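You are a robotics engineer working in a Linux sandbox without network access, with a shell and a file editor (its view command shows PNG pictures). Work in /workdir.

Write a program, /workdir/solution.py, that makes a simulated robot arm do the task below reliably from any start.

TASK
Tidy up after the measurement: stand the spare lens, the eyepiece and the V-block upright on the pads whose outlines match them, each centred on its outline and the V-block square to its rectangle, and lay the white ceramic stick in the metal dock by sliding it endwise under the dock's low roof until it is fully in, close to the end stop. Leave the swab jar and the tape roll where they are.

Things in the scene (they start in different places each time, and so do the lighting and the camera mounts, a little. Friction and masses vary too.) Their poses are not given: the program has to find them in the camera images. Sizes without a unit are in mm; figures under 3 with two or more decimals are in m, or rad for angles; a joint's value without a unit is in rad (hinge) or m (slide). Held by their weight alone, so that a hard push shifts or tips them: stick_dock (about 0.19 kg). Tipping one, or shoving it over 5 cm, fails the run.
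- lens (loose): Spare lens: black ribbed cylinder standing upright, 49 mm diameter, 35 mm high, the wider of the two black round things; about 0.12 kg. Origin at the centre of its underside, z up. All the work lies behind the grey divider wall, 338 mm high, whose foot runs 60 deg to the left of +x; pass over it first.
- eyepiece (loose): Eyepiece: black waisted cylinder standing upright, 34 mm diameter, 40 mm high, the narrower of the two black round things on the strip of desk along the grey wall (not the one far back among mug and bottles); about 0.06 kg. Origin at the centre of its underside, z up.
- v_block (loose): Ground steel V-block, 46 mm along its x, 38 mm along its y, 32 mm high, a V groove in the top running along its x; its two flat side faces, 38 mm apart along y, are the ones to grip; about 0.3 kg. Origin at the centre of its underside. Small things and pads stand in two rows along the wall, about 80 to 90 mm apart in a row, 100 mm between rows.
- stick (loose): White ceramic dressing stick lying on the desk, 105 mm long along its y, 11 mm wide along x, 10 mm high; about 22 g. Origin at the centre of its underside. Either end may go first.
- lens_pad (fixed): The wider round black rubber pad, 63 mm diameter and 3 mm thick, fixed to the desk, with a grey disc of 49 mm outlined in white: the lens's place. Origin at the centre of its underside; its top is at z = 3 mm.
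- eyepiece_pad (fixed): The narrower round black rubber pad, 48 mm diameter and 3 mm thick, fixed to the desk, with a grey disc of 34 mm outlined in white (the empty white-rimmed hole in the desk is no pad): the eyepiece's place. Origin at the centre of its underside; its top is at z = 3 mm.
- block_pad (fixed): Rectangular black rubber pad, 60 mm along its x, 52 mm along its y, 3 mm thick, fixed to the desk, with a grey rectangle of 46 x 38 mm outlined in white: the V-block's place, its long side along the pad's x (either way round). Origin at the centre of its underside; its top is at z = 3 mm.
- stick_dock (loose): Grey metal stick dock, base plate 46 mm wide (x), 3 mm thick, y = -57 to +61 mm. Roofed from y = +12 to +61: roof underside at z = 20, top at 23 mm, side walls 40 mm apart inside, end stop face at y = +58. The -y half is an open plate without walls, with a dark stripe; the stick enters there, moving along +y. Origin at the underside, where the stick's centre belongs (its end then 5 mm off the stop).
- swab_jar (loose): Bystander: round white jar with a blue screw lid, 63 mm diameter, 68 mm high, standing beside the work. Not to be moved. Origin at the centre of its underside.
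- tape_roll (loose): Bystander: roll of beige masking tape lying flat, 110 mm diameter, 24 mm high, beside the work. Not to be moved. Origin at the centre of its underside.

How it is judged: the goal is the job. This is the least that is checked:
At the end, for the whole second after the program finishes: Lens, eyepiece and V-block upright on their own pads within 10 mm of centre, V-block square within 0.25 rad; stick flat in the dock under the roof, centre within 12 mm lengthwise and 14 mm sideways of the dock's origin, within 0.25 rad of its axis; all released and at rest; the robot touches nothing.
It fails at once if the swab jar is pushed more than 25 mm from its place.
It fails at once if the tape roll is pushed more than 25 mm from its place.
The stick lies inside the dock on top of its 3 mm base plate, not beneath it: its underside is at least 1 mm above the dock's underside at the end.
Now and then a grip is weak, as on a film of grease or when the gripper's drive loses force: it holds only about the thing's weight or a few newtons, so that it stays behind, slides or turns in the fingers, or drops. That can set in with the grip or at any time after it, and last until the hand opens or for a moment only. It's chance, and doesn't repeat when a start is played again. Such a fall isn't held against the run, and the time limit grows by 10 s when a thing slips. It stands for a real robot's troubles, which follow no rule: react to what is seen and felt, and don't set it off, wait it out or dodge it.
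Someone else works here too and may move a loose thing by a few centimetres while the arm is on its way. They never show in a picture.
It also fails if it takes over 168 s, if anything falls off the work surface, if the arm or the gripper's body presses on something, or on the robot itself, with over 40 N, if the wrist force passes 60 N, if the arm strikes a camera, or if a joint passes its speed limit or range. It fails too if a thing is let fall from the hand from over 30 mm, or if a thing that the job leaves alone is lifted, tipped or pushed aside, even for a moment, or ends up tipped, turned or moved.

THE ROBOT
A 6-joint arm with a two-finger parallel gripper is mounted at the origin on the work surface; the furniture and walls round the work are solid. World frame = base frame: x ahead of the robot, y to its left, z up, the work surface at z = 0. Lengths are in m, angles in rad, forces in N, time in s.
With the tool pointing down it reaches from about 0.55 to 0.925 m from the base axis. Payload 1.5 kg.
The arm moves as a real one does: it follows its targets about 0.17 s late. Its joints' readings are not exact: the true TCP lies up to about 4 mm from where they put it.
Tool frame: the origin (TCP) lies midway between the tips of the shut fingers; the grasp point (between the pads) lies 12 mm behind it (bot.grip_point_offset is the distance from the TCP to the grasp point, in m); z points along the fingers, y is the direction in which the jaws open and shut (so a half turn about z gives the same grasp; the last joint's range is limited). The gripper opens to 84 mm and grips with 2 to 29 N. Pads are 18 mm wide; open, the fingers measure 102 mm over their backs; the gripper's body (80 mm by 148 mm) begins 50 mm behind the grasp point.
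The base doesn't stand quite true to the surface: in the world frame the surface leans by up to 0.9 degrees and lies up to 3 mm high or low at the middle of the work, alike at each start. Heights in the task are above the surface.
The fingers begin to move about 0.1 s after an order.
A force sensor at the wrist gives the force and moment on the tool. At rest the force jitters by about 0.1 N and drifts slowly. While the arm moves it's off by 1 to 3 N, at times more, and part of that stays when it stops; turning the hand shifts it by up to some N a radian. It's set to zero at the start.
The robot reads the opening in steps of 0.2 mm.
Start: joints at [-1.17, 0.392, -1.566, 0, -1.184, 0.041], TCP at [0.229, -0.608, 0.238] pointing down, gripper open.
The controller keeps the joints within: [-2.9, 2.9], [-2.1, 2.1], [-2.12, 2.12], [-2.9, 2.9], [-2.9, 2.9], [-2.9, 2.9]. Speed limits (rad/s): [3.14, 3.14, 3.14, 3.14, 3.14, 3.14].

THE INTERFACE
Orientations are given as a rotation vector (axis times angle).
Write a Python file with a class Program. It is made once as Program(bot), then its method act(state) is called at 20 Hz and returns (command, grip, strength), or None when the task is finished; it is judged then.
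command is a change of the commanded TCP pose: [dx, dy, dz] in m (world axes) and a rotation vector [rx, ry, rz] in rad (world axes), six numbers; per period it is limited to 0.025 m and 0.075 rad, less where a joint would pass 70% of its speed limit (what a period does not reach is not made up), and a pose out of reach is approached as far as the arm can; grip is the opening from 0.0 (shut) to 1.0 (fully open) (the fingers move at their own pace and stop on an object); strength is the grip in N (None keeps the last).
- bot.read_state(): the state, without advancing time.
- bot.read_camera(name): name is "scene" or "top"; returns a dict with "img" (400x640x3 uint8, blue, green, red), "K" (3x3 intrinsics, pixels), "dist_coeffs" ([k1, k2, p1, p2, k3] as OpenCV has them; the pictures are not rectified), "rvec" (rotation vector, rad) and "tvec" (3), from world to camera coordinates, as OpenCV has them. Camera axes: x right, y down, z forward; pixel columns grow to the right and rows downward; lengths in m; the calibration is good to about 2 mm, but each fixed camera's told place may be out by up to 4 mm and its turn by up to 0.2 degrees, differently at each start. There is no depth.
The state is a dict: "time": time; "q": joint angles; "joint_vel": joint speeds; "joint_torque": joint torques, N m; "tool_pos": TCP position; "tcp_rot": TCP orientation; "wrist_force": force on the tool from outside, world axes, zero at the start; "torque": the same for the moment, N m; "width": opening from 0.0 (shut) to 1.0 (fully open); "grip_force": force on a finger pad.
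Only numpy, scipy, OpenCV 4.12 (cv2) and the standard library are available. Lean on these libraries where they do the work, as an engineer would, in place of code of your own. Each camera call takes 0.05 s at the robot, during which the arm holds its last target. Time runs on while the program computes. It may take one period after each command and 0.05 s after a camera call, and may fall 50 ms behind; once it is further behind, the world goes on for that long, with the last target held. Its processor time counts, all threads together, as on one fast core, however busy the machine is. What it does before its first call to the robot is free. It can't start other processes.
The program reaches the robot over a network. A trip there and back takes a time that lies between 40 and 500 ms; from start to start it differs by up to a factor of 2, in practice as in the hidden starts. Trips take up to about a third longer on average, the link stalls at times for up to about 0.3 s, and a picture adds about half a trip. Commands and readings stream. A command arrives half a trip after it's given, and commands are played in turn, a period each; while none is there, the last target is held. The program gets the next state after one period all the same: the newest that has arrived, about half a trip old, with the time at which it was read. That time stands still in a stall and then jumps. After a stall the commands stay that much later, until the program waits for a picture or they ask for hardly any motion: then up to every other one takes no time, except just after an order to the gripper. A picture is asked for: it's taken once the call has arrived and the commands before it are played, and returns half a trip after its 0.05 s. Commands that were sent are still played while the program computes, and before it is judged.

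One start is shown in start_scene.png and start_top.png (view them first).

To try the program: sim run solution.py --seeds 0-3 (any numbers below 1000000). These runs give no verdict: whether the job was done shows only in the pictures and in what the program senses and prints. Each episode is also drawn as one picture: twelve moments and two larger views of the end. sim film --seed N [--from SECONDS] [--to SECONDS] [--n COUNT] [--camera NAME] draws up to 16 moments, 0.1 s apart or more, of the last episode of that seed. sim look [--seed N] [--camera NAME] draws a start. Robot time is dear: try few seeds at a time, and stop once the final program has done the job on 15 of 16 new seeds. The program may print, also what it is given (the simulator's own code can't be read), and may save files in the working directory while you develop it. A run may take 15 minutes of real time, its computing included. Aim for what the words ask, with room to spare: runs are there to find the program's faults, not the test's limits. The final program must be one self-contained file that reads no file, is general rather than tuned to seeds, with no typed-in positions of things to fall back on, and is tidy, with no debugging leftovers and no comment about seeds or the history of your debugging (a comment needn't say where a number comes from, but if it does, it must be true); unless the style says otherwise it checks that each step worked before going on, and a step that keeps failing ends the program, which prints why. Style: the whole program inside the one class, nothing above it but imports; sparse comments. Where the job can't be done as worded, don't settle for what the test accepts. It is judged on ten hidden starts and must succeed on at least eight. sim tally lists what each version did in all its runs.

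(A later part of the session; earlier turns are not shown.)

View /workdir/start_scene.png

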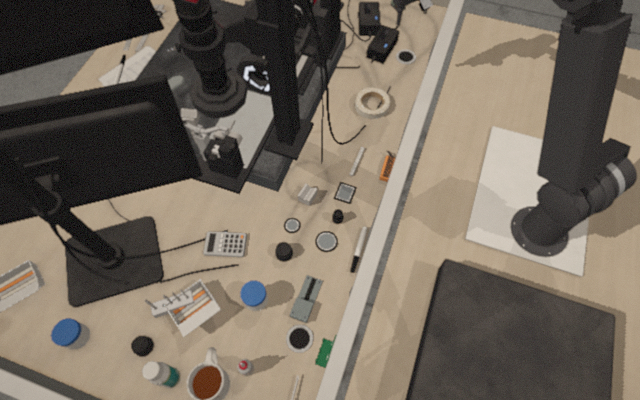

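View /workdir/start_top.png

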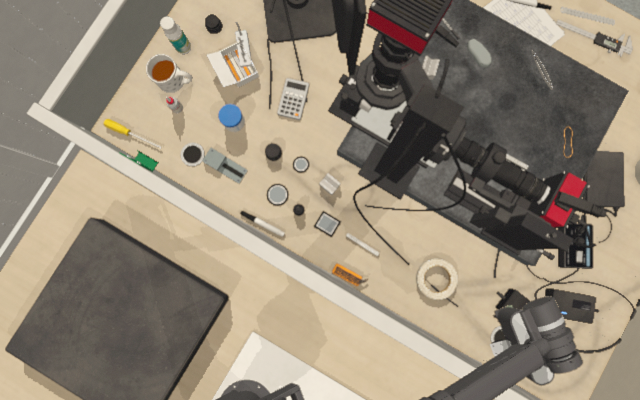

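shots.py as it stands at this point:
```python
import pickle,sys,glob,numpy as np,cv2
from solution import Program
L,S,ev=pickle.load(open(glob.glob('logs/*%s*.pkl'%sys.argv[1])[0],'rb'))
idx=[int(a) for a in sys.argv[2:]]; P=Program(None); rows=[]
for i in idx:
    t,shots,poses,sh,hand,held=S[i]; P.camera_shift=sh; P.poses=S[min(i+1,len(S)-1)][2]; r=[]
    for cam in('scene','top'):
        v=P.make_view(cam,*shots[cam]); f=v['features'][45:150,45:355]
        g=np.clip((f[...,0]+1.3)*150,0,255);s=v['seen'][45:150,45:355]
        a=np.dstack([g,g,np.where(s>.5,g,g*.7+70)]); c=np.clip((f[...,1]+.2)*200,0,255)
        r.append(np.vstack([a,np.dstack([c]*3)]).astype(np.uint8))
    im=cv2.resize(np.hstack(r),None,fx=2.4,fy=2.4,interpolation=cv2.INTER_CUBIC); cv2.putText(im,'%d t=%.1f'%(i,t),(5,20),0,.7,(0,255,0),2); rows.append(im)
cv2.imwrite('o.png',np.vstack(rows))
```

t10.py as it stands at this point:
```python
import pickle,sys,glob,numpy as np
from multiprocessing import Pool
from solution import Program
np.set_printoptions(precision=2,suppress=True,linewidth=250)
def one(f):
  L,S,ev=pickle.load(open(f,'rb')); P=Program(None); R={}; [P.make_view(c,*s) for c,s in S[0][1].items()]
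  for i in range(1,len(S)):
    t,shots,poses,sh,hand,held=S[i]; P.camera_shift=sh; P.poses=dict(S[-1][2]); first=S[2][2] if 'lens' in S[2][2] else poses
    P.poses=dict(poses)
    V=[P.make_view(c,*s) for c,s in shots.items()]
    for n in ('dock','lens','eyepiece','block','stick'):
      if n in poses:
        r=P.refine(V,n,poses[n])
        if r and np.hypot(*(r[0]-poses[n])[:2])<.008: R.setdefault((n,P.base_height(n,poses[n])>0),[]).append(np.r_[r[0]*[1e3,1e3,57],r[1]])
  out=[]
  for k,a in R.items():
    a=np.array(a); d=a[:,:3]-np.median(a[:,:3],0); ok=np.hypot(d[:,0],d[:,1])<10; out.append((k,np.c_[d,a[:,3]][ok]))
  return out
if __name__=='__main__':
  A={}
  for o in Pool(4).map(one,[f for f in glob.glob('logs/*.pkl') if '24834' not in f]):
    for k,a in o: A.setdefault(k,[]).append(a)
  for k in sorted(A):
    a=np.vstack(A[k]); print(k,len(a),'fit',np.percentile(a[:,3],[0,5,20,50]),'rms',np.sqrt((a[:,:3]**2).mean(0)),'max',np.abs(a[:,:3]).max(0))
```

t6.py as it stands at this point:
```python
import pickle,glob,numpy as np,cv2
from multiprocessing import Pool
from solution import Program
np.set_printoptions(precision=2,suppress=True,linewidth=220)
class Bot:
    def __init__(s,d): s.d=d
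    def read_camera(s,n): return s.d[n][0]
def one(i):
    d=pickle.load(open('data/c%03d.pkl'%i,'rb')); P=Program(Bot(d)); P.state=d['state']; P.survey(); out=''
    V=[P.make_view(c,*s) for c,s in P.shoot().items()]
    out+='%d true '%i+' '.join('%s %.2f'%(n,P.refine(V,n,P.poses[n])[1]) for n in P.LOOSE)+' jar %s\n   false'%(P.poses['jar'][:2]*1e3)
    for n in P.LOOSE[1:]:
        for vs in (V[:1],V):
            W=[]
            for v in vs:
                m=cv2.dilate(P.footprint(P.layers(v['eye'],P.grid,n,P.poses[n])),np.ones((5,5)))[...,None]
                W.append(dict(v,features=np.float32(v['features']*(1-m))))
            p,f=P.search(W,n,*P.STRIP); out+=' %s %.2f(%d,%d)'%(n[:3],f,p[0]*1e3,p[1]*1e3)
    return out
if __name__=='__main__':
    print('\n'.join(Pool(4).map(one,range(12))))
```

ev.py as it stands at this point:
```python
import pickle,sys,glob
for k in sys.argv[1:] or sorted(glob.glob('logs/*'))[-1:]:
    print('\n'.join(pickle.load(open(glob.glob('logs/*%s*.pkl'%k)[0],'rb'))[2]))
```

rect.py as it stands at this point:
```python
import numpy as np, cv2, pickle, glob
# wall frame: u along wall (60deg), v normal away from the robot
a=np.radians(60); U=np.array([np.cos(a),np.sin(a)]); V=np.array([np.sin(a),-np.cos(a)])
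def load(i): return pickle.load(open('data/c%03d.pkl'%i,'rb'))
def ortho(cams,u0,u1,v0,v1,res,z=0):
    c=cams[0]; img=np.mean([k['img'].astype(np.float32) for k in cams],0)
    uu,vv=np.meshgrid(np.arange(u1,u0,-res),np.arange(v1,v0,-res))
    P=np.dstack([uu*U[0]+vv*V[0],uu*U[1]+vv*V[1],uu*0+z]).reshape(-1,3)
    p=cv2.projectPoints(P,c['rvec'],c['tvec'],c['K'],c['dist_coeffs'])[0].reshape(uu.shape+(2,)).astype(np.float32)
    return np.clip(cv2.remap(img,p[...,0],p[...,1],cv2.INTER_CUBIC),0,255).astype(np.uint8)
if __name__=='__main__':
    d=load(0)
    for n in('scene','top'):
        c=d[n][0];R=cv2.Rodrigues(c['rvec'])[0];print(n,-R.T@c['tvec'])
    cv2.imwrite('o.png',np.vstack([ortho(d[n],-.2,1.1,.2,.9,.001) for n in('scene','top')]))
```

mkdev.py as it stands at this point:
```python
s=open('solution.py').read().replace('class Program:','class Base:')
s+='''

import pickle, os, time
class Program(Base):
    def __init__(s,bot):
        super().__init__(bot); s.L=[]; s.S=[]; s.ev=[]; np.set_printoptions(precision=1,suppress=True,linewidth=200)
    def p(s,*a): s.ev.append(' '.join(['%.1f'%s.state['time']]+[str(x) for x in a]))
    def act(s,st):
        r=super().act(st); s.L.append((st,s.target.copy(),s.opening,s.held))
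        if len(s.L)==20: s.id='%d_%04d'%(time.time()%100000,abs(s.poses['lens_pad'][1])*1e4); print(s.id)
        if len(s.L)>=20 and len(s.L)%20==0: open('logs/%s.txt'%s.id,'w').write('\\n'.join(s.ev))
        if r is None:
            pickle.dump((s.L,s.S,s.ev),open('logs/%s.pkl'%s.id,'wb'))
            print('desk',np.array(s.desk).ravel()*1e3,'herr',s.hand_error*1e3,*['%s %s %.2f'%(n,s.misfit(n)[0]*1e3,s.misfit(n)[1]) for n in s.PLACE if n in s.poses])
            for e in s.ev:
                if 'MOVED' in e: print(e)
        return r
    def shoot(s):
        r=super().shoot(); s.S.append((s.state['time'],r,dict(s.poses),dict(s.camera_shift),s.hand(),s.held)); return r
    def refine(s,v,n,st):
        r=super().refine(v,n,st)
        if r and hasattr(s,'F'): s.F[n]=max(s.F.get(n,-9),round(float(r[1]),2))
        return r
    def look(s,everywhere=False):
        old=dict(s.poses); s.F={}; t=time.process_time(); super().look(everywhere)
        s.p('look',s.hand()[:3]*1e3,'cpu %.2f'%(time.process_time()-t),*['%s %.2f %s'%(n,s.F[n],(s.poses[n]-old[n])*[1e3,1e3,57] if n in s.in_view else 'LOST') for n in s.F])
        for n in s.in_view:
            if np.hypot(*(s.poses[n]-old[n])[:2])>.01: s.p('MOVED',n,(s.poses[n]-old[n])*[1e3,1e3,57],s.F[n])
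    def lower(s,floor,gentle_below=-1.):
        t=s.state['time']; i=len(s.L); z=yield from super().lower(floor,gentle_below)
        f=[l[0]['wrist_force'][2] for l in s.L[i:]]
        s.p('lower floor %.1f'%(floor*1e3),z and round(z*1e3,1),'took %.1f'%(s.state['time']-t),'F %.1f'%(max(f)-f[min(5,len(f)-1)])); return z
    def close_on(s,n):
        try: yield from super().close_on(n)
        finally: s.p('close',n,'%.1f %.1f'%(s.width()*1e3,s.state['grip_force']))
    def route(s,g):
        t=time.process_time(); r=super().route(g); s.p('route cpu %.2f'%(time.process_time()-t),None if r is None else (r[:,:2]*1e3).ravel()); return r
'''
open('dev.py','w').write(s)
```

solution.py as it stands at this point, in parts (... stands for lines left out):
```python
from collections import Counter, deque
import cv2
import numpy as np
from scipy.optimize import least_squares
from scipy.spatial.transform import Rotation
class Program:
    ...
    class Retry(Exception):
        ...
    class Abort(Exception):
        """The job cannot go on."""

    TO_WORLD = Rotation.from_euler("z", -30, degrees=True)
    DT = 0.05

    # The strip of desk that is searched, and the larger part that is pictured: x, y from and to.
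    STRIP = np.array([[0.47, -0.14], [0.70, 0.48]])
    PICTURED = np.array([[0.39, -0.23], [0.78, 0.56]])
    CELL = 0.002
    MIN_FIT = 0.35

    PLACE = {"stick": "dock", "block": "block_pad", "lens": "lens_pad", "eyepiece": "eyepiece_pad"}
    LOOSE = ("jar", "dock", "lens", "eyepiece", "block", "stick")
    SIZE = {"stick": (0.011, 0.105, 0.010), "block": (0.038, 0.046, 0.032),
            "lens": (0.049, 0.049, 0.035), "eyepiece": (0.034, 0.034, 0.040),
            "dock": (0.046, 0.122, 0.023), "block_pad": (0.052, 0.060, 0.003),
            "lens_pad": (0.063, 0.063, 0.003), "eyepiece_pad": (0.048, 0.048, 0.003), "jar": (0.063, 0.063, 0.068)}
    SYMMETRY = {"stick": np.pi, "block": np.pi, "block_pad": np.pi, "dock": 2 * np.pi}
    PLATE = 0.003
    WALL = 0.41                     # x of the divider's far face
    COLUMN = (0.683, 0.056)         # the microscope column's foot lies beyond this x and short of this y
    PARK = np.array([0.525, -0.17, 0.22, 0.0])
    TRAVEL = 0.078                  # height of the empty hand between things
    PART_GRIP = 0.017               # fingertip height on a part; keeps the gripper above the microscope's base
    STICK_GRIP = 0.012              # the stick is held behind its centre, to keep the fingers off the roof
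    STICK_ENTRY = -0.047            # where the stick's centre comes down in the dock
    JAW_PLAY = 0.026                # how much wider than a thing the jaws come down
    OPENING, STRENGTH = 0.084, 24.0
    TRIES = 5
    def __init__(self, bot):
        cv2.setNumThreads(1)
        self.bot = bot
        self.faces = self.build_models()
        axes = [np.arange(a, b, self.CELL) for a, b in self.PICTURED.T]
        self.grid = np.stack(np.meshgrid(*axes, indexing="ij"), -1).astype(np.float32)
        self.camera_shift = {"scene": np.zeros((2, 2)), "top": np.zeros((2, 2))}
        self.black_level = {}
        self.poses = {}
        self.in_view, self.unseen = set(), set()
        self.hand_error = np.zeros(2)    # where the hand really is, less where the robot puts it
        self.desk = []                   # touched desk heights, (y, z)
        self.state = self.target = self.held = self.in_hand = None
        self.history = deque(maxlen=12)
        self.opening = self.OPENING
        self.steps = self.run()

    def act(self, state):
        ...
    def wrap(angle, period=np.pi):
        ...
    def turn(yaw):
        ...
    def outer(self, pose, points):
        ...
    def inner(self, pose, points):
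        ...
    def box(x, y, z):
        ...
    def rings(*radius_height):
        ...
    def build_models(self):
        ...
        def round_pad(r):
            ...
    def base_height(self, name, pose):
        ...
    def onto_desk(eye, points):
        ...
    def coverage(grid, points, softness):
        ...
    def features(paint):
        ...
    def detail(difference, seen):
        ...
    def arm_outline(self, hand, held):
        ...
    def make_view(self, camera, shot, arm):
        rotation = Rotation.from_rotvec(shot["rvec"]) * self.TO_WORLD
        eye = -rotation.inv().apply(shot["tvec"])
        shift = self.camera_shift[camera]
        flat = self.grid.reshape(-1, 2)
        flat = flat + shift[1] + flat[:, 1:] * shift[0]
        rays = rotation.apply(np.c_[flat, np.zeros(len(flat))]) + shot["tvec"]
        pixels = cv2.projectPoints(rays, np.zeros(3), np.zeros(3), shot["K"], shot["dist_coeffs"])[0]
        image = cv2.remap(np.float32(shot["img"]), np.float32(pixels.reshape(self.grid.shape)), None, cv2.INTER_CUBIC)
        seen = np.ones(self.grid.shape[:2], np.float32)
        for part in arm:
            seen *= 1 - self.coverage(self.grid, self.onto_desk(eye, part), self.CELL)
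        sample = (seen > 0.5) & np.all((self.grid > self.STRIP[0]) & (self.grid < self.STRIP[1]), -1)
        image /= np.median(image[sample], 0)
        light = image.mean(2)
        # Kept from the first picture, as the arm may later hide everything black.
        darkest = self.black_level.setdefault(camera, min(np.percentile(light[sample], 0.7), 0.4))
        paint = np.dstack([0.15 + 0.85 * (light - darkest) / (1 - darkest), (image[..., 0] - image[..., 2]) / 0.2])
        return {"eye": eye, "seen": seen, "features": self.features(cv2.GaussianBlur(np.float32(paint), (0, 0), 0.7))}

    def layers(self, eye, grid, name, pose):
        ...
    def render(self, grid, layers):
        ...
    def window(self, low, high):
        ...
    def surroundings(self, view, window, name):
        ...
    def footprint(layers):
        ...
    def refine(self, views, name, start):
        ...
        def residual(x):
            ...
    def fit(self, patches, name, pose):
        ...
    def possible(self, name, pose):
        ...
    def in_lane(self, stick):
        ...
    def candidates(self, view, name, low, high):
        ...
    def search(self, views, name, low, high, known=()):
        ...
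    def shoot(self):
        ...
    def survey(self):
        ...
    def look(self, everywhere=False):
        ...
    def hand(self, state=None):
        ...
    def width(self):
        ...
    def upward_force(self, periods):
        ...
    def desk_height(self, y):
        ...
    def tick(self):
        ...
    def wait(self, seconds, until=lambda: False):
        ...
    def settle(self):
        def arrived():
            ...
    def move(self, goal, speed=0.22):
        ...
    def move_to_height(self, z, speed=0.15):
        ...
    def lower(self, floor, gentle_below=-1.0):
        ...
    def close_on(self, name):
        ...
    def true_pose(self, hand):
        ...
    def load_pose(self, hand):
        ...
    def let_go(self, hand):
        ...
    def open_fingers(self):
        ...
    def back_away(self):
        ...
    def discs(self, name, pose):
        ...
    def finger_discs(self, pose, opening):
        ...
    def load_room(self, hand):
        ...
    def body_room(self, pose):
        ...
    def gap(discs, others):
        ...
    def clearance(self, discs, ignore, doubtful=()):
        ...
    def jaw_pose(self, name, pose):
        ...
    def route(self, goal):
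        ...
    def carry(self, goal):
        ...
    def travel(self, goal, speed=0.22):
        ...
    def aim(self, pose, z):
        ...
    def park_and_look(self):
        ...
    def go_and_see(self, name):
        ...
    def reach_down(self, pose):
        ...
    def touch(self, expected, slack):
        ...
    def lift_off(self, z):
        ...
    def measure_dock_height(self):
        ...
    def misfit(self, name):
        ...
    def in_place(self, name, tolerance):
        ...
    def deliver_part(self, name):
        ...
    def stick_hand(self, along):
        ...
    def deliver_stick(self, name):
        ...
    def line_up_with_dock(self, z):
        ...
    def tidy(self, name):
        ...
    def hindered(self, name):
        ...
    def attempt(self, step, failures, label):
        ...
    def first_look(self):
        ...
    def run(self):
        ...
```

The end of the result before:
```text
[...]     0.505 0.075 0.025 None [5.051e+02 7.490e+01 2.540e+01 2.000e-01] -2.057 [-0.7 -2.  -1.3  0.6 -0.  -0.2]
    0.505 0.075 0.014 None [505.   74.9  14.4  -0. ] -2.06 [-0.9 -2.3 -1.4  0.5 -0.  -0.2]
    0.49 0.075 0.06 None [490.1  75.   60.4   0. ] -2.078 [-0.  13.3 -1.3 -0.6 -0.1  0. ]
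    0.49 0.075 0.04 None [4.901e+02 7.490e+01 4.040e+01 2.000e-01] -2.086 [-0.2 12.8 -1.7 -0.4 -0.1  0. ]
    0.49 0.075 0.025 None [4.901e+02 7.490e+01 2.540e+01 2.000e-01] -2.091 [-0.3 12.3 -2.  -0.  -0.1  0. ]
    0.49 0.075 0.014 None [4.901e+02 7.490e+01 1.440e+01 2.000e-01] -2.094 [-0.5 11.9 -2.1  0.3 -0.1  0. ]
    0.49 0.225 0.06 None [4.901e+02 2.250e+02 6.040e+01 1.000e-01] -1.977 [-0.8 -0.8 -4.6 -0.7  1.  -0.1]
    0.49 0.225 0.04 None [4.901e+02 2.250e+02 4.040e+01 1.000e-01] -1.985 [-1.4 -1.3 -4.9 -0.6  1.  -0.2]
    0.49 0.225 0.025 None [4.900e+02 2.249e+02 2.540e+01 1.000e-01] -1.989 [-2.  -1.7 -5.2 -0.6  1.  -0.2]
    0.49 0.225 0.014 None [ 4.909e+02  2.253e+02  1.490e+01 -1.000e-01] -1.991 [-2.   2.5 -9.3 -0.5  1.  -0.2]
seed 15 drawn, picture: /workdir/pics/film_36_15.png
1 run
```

```bash
cd /workdir; export OPENBLAS_NUM_THREADS=1; python3 - <<'E'
s=open('solution.py').read()
s=s.replace('''        # Kept from the first picture, as the arm may later hide everything black.
        darkest = self.black_level.setdefault(camera, min(np.percentile(light[sample], 0.7), 0.4))
''','''        darkest = min(np.percentile(light[sample], 0.7), 0.4)
''').replace('        self.black_level = {}\n','')
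open('solution.py','w').write(s)
import pickle
S=pickle.load(open('logs/26833_1222.pkl','rb'))[1]
print([(i,round(s[0],1)) for i,s in enumerate(S)])
E
python3 shots.py 26833_1222 5 6 7
```

View /workdir/o.png

```text
[(0, 0.1), (1, 7.5), (2, 17.4), (3, 30.9), (4, 41.1), (5, 43.0), (6, 50.8), (7, 62.7), (8, 64.9), (9, 73.0), (10, 84.9), (11, 87.2), (12, 99.3), (13, 102.2)]
```

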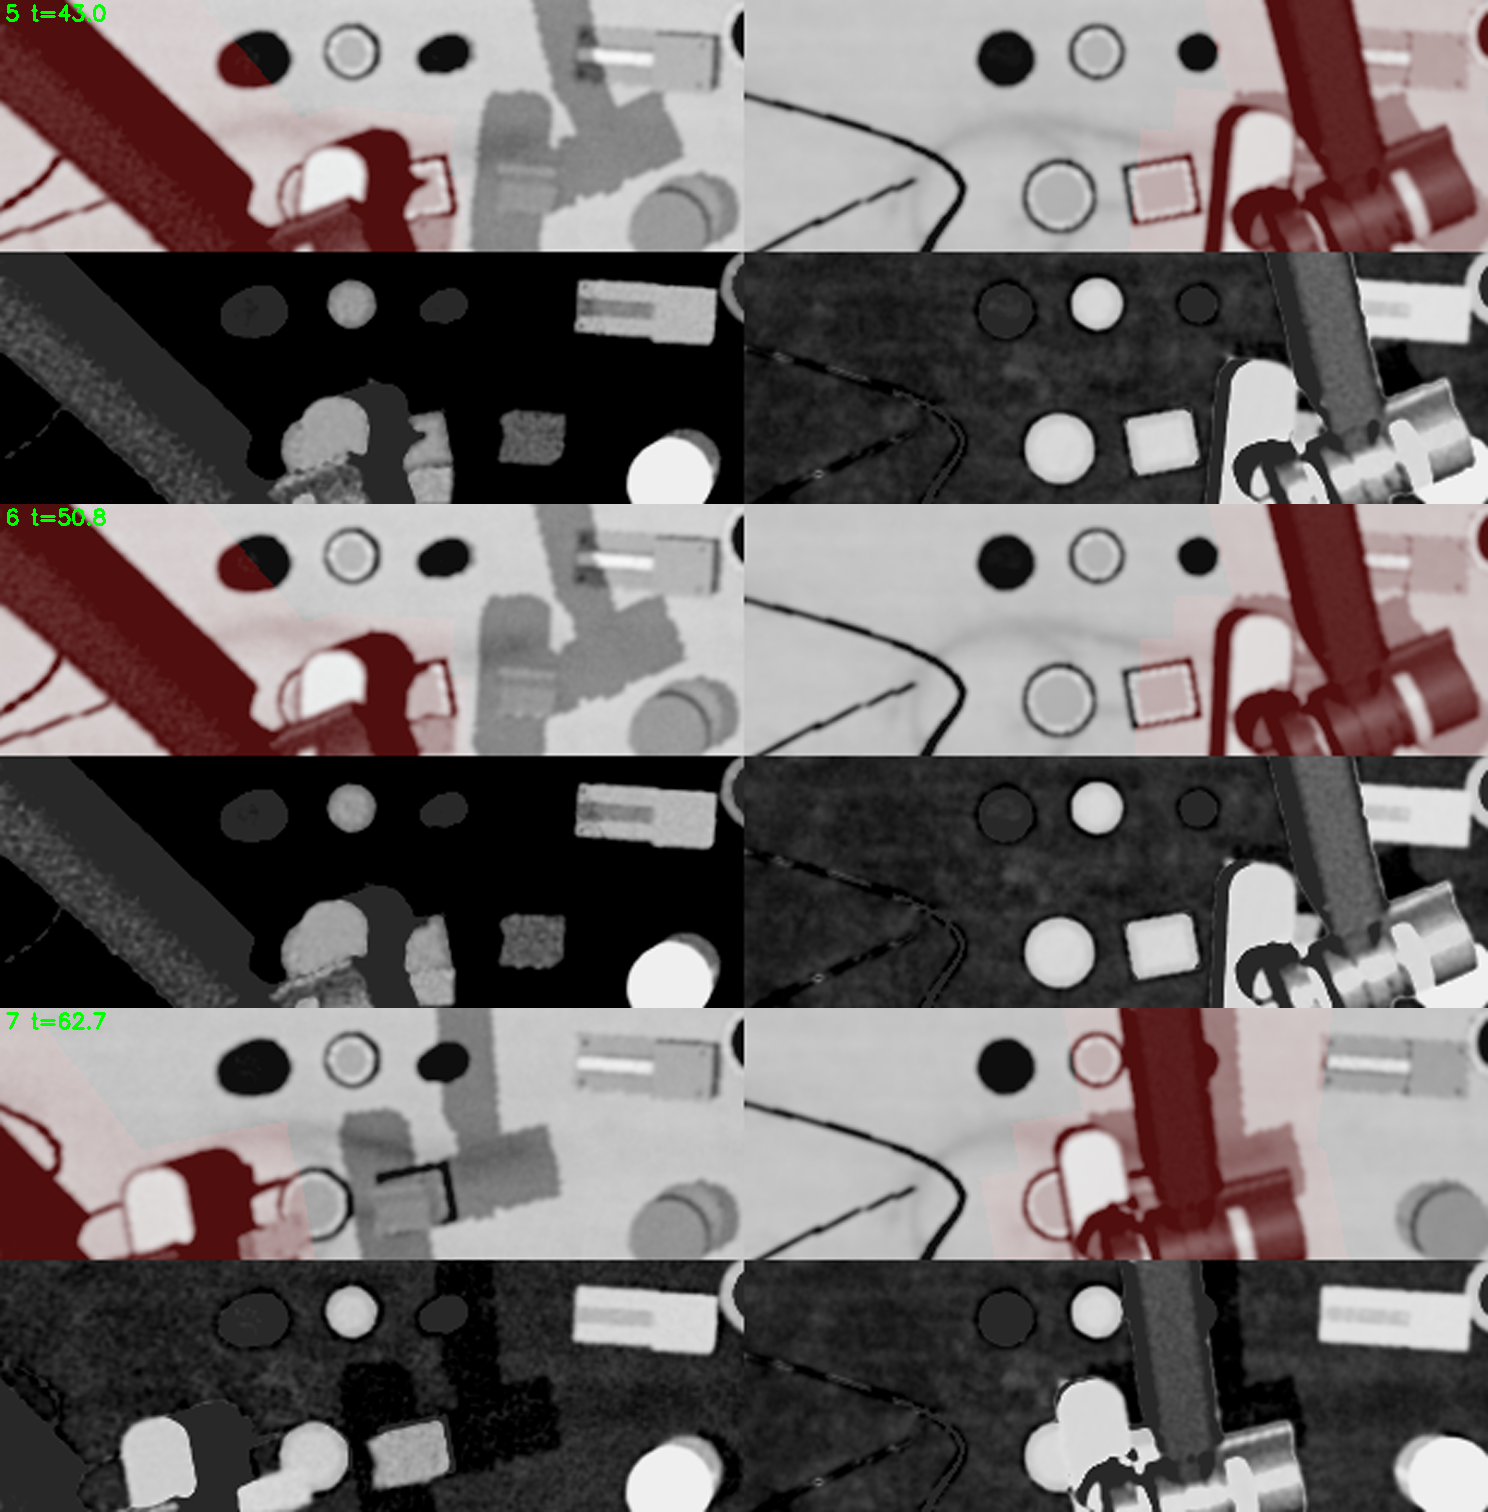

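```bash
cd /workdir; export OPENBLAS_NUM_THREADS=1; python3 - <<'E'
s=open('solution.py').read()
def rep(a,b):
    global s
    assert s.count(a)==1,(s.count(a),a); s=s.replace(a,b)
rep('''        image /= np.median(image[sample], 0)
''','''        by_red = image[sample][np.argsort(image[sample][:, 2])]
        image /= np.median(by_red[len(by_red) // 2:len(by_red) * 4 // 5], 0)    # the lit desk
''')
rep('[[0.47, -0.14], [0.70, 0.48]]','[[0.47, -0.17], [0.70, 0.48]]')
rep('[[0.39, -0.23], [0.78, 0.56]]','[[0.39, -0.26], [0.78, 0.56]]')
open('solution.py','w').write(s)
E
python3 t10.py; python3 t6.py | grep false | tr ' ' '\n' | grep -E '^0\.[1-9]'; python3 mkdev.py; cp dev.py inj.py; cat >> inj.py <<'E'
Dev=Program
class Program(Dev):
    done=set(); n=0; p0=None
    def act(s,st):
        r=super().act(st)
        if r is None: return r
        if not s.held: s.p0=None
        elif s.p0 is None: s.p0=s.target.copy()
        if s.held and s.n==0:
            d=np.hypot(*(s.target-s.p0)[:2]); key=None
            if s.held=='stick':
                if 'stick' not in s.done and d>.2 and s.target[2]<.04: key='stick'
                elif 'slide' not in s.done and s.target[2]<.012 and d>.05 and -.028<s.inner(s.poses['dock'],s.load_pose(s.target)[:2])[1]<-.01: key='slide'
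            elif s.held=='eyepiece' and 'eyepiece' not in s.done and d>.04 and s.target[2]<.05: key='eyepiece'
            if key: s.done.add(key); s.n=6; s.w=st['width']+.08; print('inject',key,st['time'])
        if s.n: s.n-=1; return r[0],s.w,r[2]
        return r
E
sim run inj.py --seeds 0-1
```

```text
('block', False) 85 fit [0.74 0.84 0.87 0.91] rms [0.25 0.17 0.5 ] max [1.35 0.86 2.65]
('block', True) 116 fit [0.4  0.74 0.84 0.89] rms [0.3  0.53 0.47] max [1.24 2.49 1.87]
('dock', False) 217 fit [0.61 0.74 0.86 0.92] rms [0.13 0.37 0.15] max [0.47 1.58 0.71]
('eyepiece', False) 165 fit [0.28 0.64 0.74 0.8 ] rms [0.18 0.54 0.  ] max [0.82 1.87 0.  ]
('eyepiece', True) 35 fit [0.32 0.42 0.63 0.71] rms [0.25 0.47 0.  ] max [0.93 0.96 0.01]
('lens', False) 125 fit [0.45 0.66 0.73 0.82] rms [0.18 0.25 0.  ] max [0.94 0.85 0.01]
('lens', True) 66 fit [0.42 0.57 0.65 0.76] rms [0.41 0.18 0.  ] max [1.58 0.59 0.01]
('stick', False) 36 fit [0.85 0.88 0.93 0.97] rms [0.09 0.22 0.11] max [0.26 0.42 0.25]
('stick', True) 159 fit [0.73 0.87 0.95 0.98] rms [0.2  0.72 0.45] max [0.91 3.46 2.94]
0.16(550,-37)
0.10(550,-36)
0.27(551,-43)
seed 0: ran (120.21 s, 6.86 s of it while the program computed)
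  peaks (forces smoothed over 0.04 s; joint_speed as a share of its limit): {'wrist_N': 14.54, 'joint_speed': 0.53}
  printed:
    27201_2213
    inject stick 29.4083
    30.4 s: the stick slipped out of the fingers
    inject slide 65.1
    inject eyepiece 94.4167
    95.3 s: the eyepiece slipped out of the fingers
    100.0 s: cannot find the eyepiece, or it has fallen over
    105.7 s: cannot find the eyepiece, or it has fallen over
    111.4 s: cannot find the eyepiece, or it has fallen over
    117.4 s: cannot find the eyepiece, or it has fallen over
    Stopped: eyepiece: failed 5 times, last because cannot find the eyepiece, or it has fallen over
    desk [376.6   0.3 -67.8  -4.4] herr [-1.  -0.1] stick [  0.9 -13.8] 0.00 block [-1.2  0.5] 0.00 lens [0.6 1.2] 0.00 eyepiece [-63.5 -25.3] 0.00
    32.9 MOVED stick [  8.3 -17.8   2. ] 0.95
    72.0 MOVED stick [ -0.2 -13.5   0.3] 0.97
seed 1: ran (143.42 s, 8.29 s of it while the program computed)
  peaks (forces smoothed over 0.04 s; joint_speed as a share of its limit): {'wrist_N': 15.13, 'joint_speed': 0.53}
  printed:
    27202_2970
    inject stick 34.075
    34.9 s: the stick slipped out of the fingers
    inject slide 55.5083
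    59.6 s: the stick is 10 mm off its place
    inject eyepiece 116.45
    117.3 s: the eyepiece slipped out of the fingers
    122.1 s: cannot find the eyepiece, or it has fallen over
    128.1 s: cannot find the eyepiece, or it has fallen over
    134.1 s: cannot find the eyepiece, or it has fallen over
    140.4 s: cannot find the eyepiece, or it has fallen over
    Stopped: eyepiece: failed 5 times, last because cannot find the eyepiece, or it has fallen over
    desk [366.    0.2 -59.4  -4.3] herr [-1.4 -0. ] stick [ 0.2 -0.9] 0.00 block [0.3 1.1] -0.03 lens [-1.3  0.7] 0.00 eyepiece [ 1.3 -8. ] 0.00
    36.9 MOVED stick [ -4.5 -14.3  21.5] 0.88
    59.6 MOVED stick [ -0.8 -10.8   1.1] 0.91
seed 0 drawn, picture: /workdir/pics/film_38_0.png
seed 1 drawn, picture: /workdir/pics/film_38_1.png
2 run
```

View /workdir/pics/film_38_0.png

```bash
cd /workdir; python3 ev.py 27201_2213 | cut -c1-230 | sed -n '7,45p'; python3 - <<'E'
import pickle,numpy as np,glob,cv2
from rect import ortho
rows=[]
for f in ('27201_2213','27202_2970'):
    S=pickle.load(open('logs/%s.pkl'%f,'rb'))[1]; rows.append(np.hstack([ortho([S[-1][1][c][0]],-.02,.3,.485,.685,.0004) for c in('scene','top')]))
cv2.imwrite('o.png',np.vstack(rows))
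E
```

View /workdir/o.png

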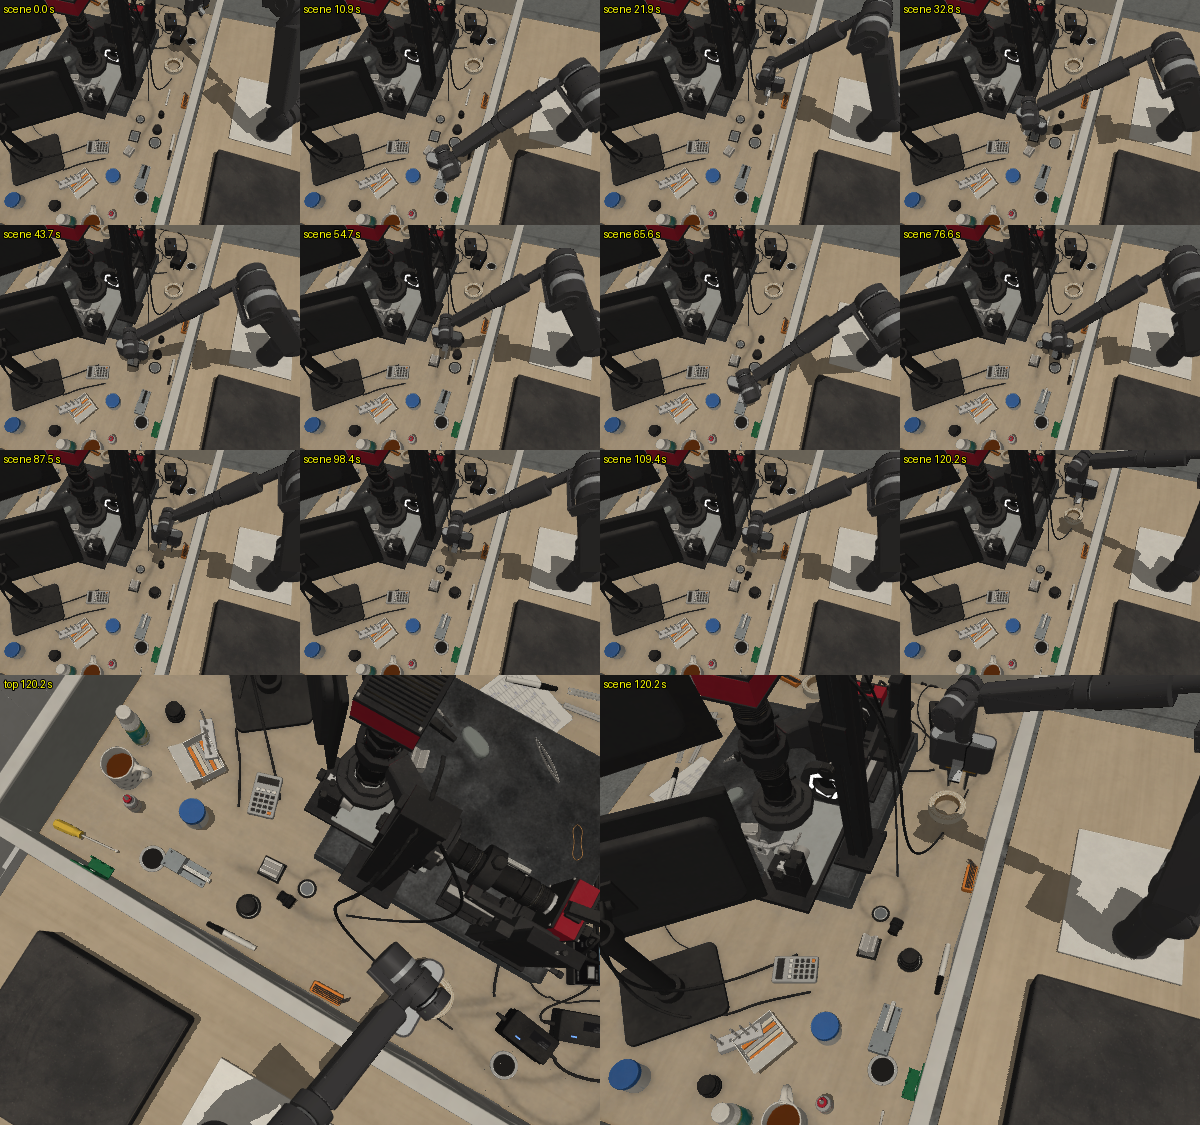

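```text
26.8 route cpu 0.05 [585.  -37.8 585.  267.9 529.2 297.9]
32.9 look [630.9 228.6  78.4] cpu 0.21 jar 0.98 [-0.2 -0.1  0. ] dock 0.95 [-0.2 -0.2 -0. ] lens 0.73 [ 0.4 -0.2  0. ] eyepiece 0.87 [0. 0. 0.] block 0.95 [-0.1 -0.2 -0.3] stick 0.95 [  8.3 -17.8   2. ]
32.9 MOVED stick [  8.3 -17.8   2. ] 0.95
37.2 lower floor 16.5 None took 2.4 F 1.9
38.1 close block 37.5 24.0
38.1 route cpu 0.00 [634.5 218.3]
42.8 lower floor 17.5 19.0 took 3.1 F 10.2
45.0 look [634.9 148.1  77.1] cpu 0.29 jar 0.96 [0.2 0.2 0. ] dock 0.91 [ 0.1  0.  -0.1] lens 0.86 [-0.4  0.4  0. ] eyepiece 0.68 [-0.2  0.4  0. ] block 0.93 [-1.3  0.6  1. ]
47.0 look [592.9  42.5  76.3] cpu 0.19 jar 0.95 [0. 0. 0.] dock 0.92 [0.  0.2 0. ] lens 0.91 [-0.1  0.1  0. ] eyepiece 0.85 [ 0.3 -0.9  0. ] block 0.94 [-0.2  0.3  0.3] stick 0.93 [ 0.1  0.2 -0. ]
54.0 lower floor -8.3 -1.3 took 5.1 F 7.2
56.0 lower floor 1.2 None took 1.4 F 0.2
56.8 close stick 9.9 24.0
56.8 route cpu 0.01 [585.  159.9 585.  267.9 529.9 297.9]
59.8 look [530.5 298.   34.4] cpu 0.26 jar 0.95 [0. 0. 0.] dock 0.95 [ 0.1 -0.6  0.2] lens 0.85 [ 0.2 -0.4  0. ] eyepiece 0.86 [0.1 0.6 0. ] block 0.92 [ 0.2 -0.9 -1.6]
59.8 route cpu 0.00 [530.2 342.4]
64.4 lower floor 9.0 None took 3.1 F 1.1
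67.5 lower floor 5.5 9.3 took 1.4 F 13.7
69.8 look [531.  305.4  78.8] cpu 0.16 jar 0.95 [-0. -0.  0.] dock 0.93 [ 0.  -0.1  0.1] lens 0.86 [-0. -0.  0.] eyepiece 0.87 [-0.  0.  0.] block 0.91 [ 0.   0.  -0.1] stick 0.97 [-0.3 -0.5 -0.3]
72.0 look [533.5  84.   76.3] cpu 0.28 jar 0.95 [0. 0. 0.] dock 0.92 [-0.1  1.  -0.3] lens 0.80 [ 0.  -0.1  0. ] block 0.92 [-0.1  0.4  0.8] stick 0.97 [ -0.2 -13.5   0.3]
72.0 MOVED stick [ -0.2 -13.5   0.3] 0.97
76.7 lower floor 14.9 None took 2.8 F 1.1
77.6 look [534.6 152.7  15.3] cpu 0.18 jar 0.95 [-0.  0.  0.] dock 0.92 [-0.  -0.  -0.1] eyepiece 0.86 [ 0.1 -0.3  0. ] block 0.93 [0.1 0.2 0. ] stick 0.97 [-0.  -0.   0.1]
77.6 close lens 42.8 23.8
77.6 route cpu 0.00 [526.1 221.4]
83.0 lower floor 17.5 18.9 took 3.0 F 11.0
85.1 look [525.4 152.3  77.1] cpu 0.36 jar 0.95 [ 0. -0.  0.] dock 0.92 [-0. -0. -0.] lens 0.63 [0.1 1.3 0. ] eyepiece 0.76 [-0.1  0.6  0. ] block 0.93 [-0.4  0.5  0.9] stick 0.97 [ 0.1  0.1 -0.1]
87.7 look [537.3   4.3  75.9] cpu 0.24 jar 0.95 [-0.  0.  0.] dock 0.93 [ 0.1 -0.1  0.1] lens 0.75 [ 0.4 -0.   0. ] eyepiece 0.77 [ 0.2 -1.2  0. ] block 0.92 [ 0.3 -0.6 -0.9] stick 0.97 [-0.1  0.1  0. ]
92.4 lower floor 14.0 None took 3.0 F 1.0
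93.3 close eyepiece 29.4 23.9
93.3 route cpu 0.03 [575.   94.8 575.   88.3 637.8 118.3]
97.5 look [574.   31.8  75.7] cpu 0.43 jar 0.95 [0. 0. 0.] dock 0.93 [-0.  0. -0.] lens 0.79 [-0.   0.1  0. ] eyepiece -0.12 LOST block 0.93 [-0.2  0.4  0.7] stick 0.97 [-0.  -0.1 -0. ]
100.0 look [ 524.5 -169.4  219.1] cpu 0.66 jar 0.95 [ 0. -0.  0.] dock 0.93 [-0. -0. -0.] lens 0.76 [ 0. -0.  0.] eyepiece 0.17 LOST block 0.93 [ 0.2 -0.4 -0.8] stick 0.97 [ 0. -0.  0.]
103.0 look [573.3  30.3  76.2] cpu 0.30 jar 0.95 [0. 0. 0.] dock 0.93 [ 0. -0. -0.] lens 0.78 [0. 0. 0.] eyepiece -0.07 LOST block 0.94 [-0.3  0.5  1.1] stick 0.97 [-0. -0. -0.]
105.7 look [ 524.9 -169.2  219.2] cpu 0.60 jar 0.95 [0. 0. 0.] dock 0.93 [ 0. -0.  0.] lens 0.76 [0. 0. 0.] eyepiece 0.18 LOST block 0.93 [ 0.3 -0.5 -1.1] stick 0.97 [ 0.   0.1 -0. ]
108.7 look [573.3  30.2  76.2] cpu 0.29 jar 0.95 [0. 0. 0.] dock 0.93 [-0. -0. -0.] lens 0.78 [0. 0. 0.] eyepiece -0.15 LOST block 0.94 [-0.3  0.4  1. ] stick 0.97 [ 0. -0.  0.]
111.4 look [ 524.9 -169.2  219.3] cpu 0.70 jar 0.95 [0. 0. 0.] dock 0.93 [0. 0. 0.] lens 0.76 [0. 0. 0.] eyepiece 0.16 LOST block 0.93 [ 0.2 -0.4 -1. ] stick 0.97 [ 0. -0. -0.]
114.5 look [573.4  30.2  76.2] cpu 0.45 jar 0.95 [-0. -0.  0.] dock 0.93 [ 0. -0. -0.] lens 0.77 [0. 0. 0.] eyepiece -0.13 LOST block 0.94 [-0.3  0.4  1. ] stick 0.97 [-0.   0.1 -0. ]
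117.4 look [ 524.7 -169.2  219.1] cpu 0.82 jar 0.95 [0.1 0.  0. ] dock 0.93 [-0.  0.  0.] lens 0.76 [0. 0. 0.] eyepiece 0.18 LOST block 0.93 [ 0.3 -0.4 -1. ] stick 0.97 [ 0. -0.  0.]
```

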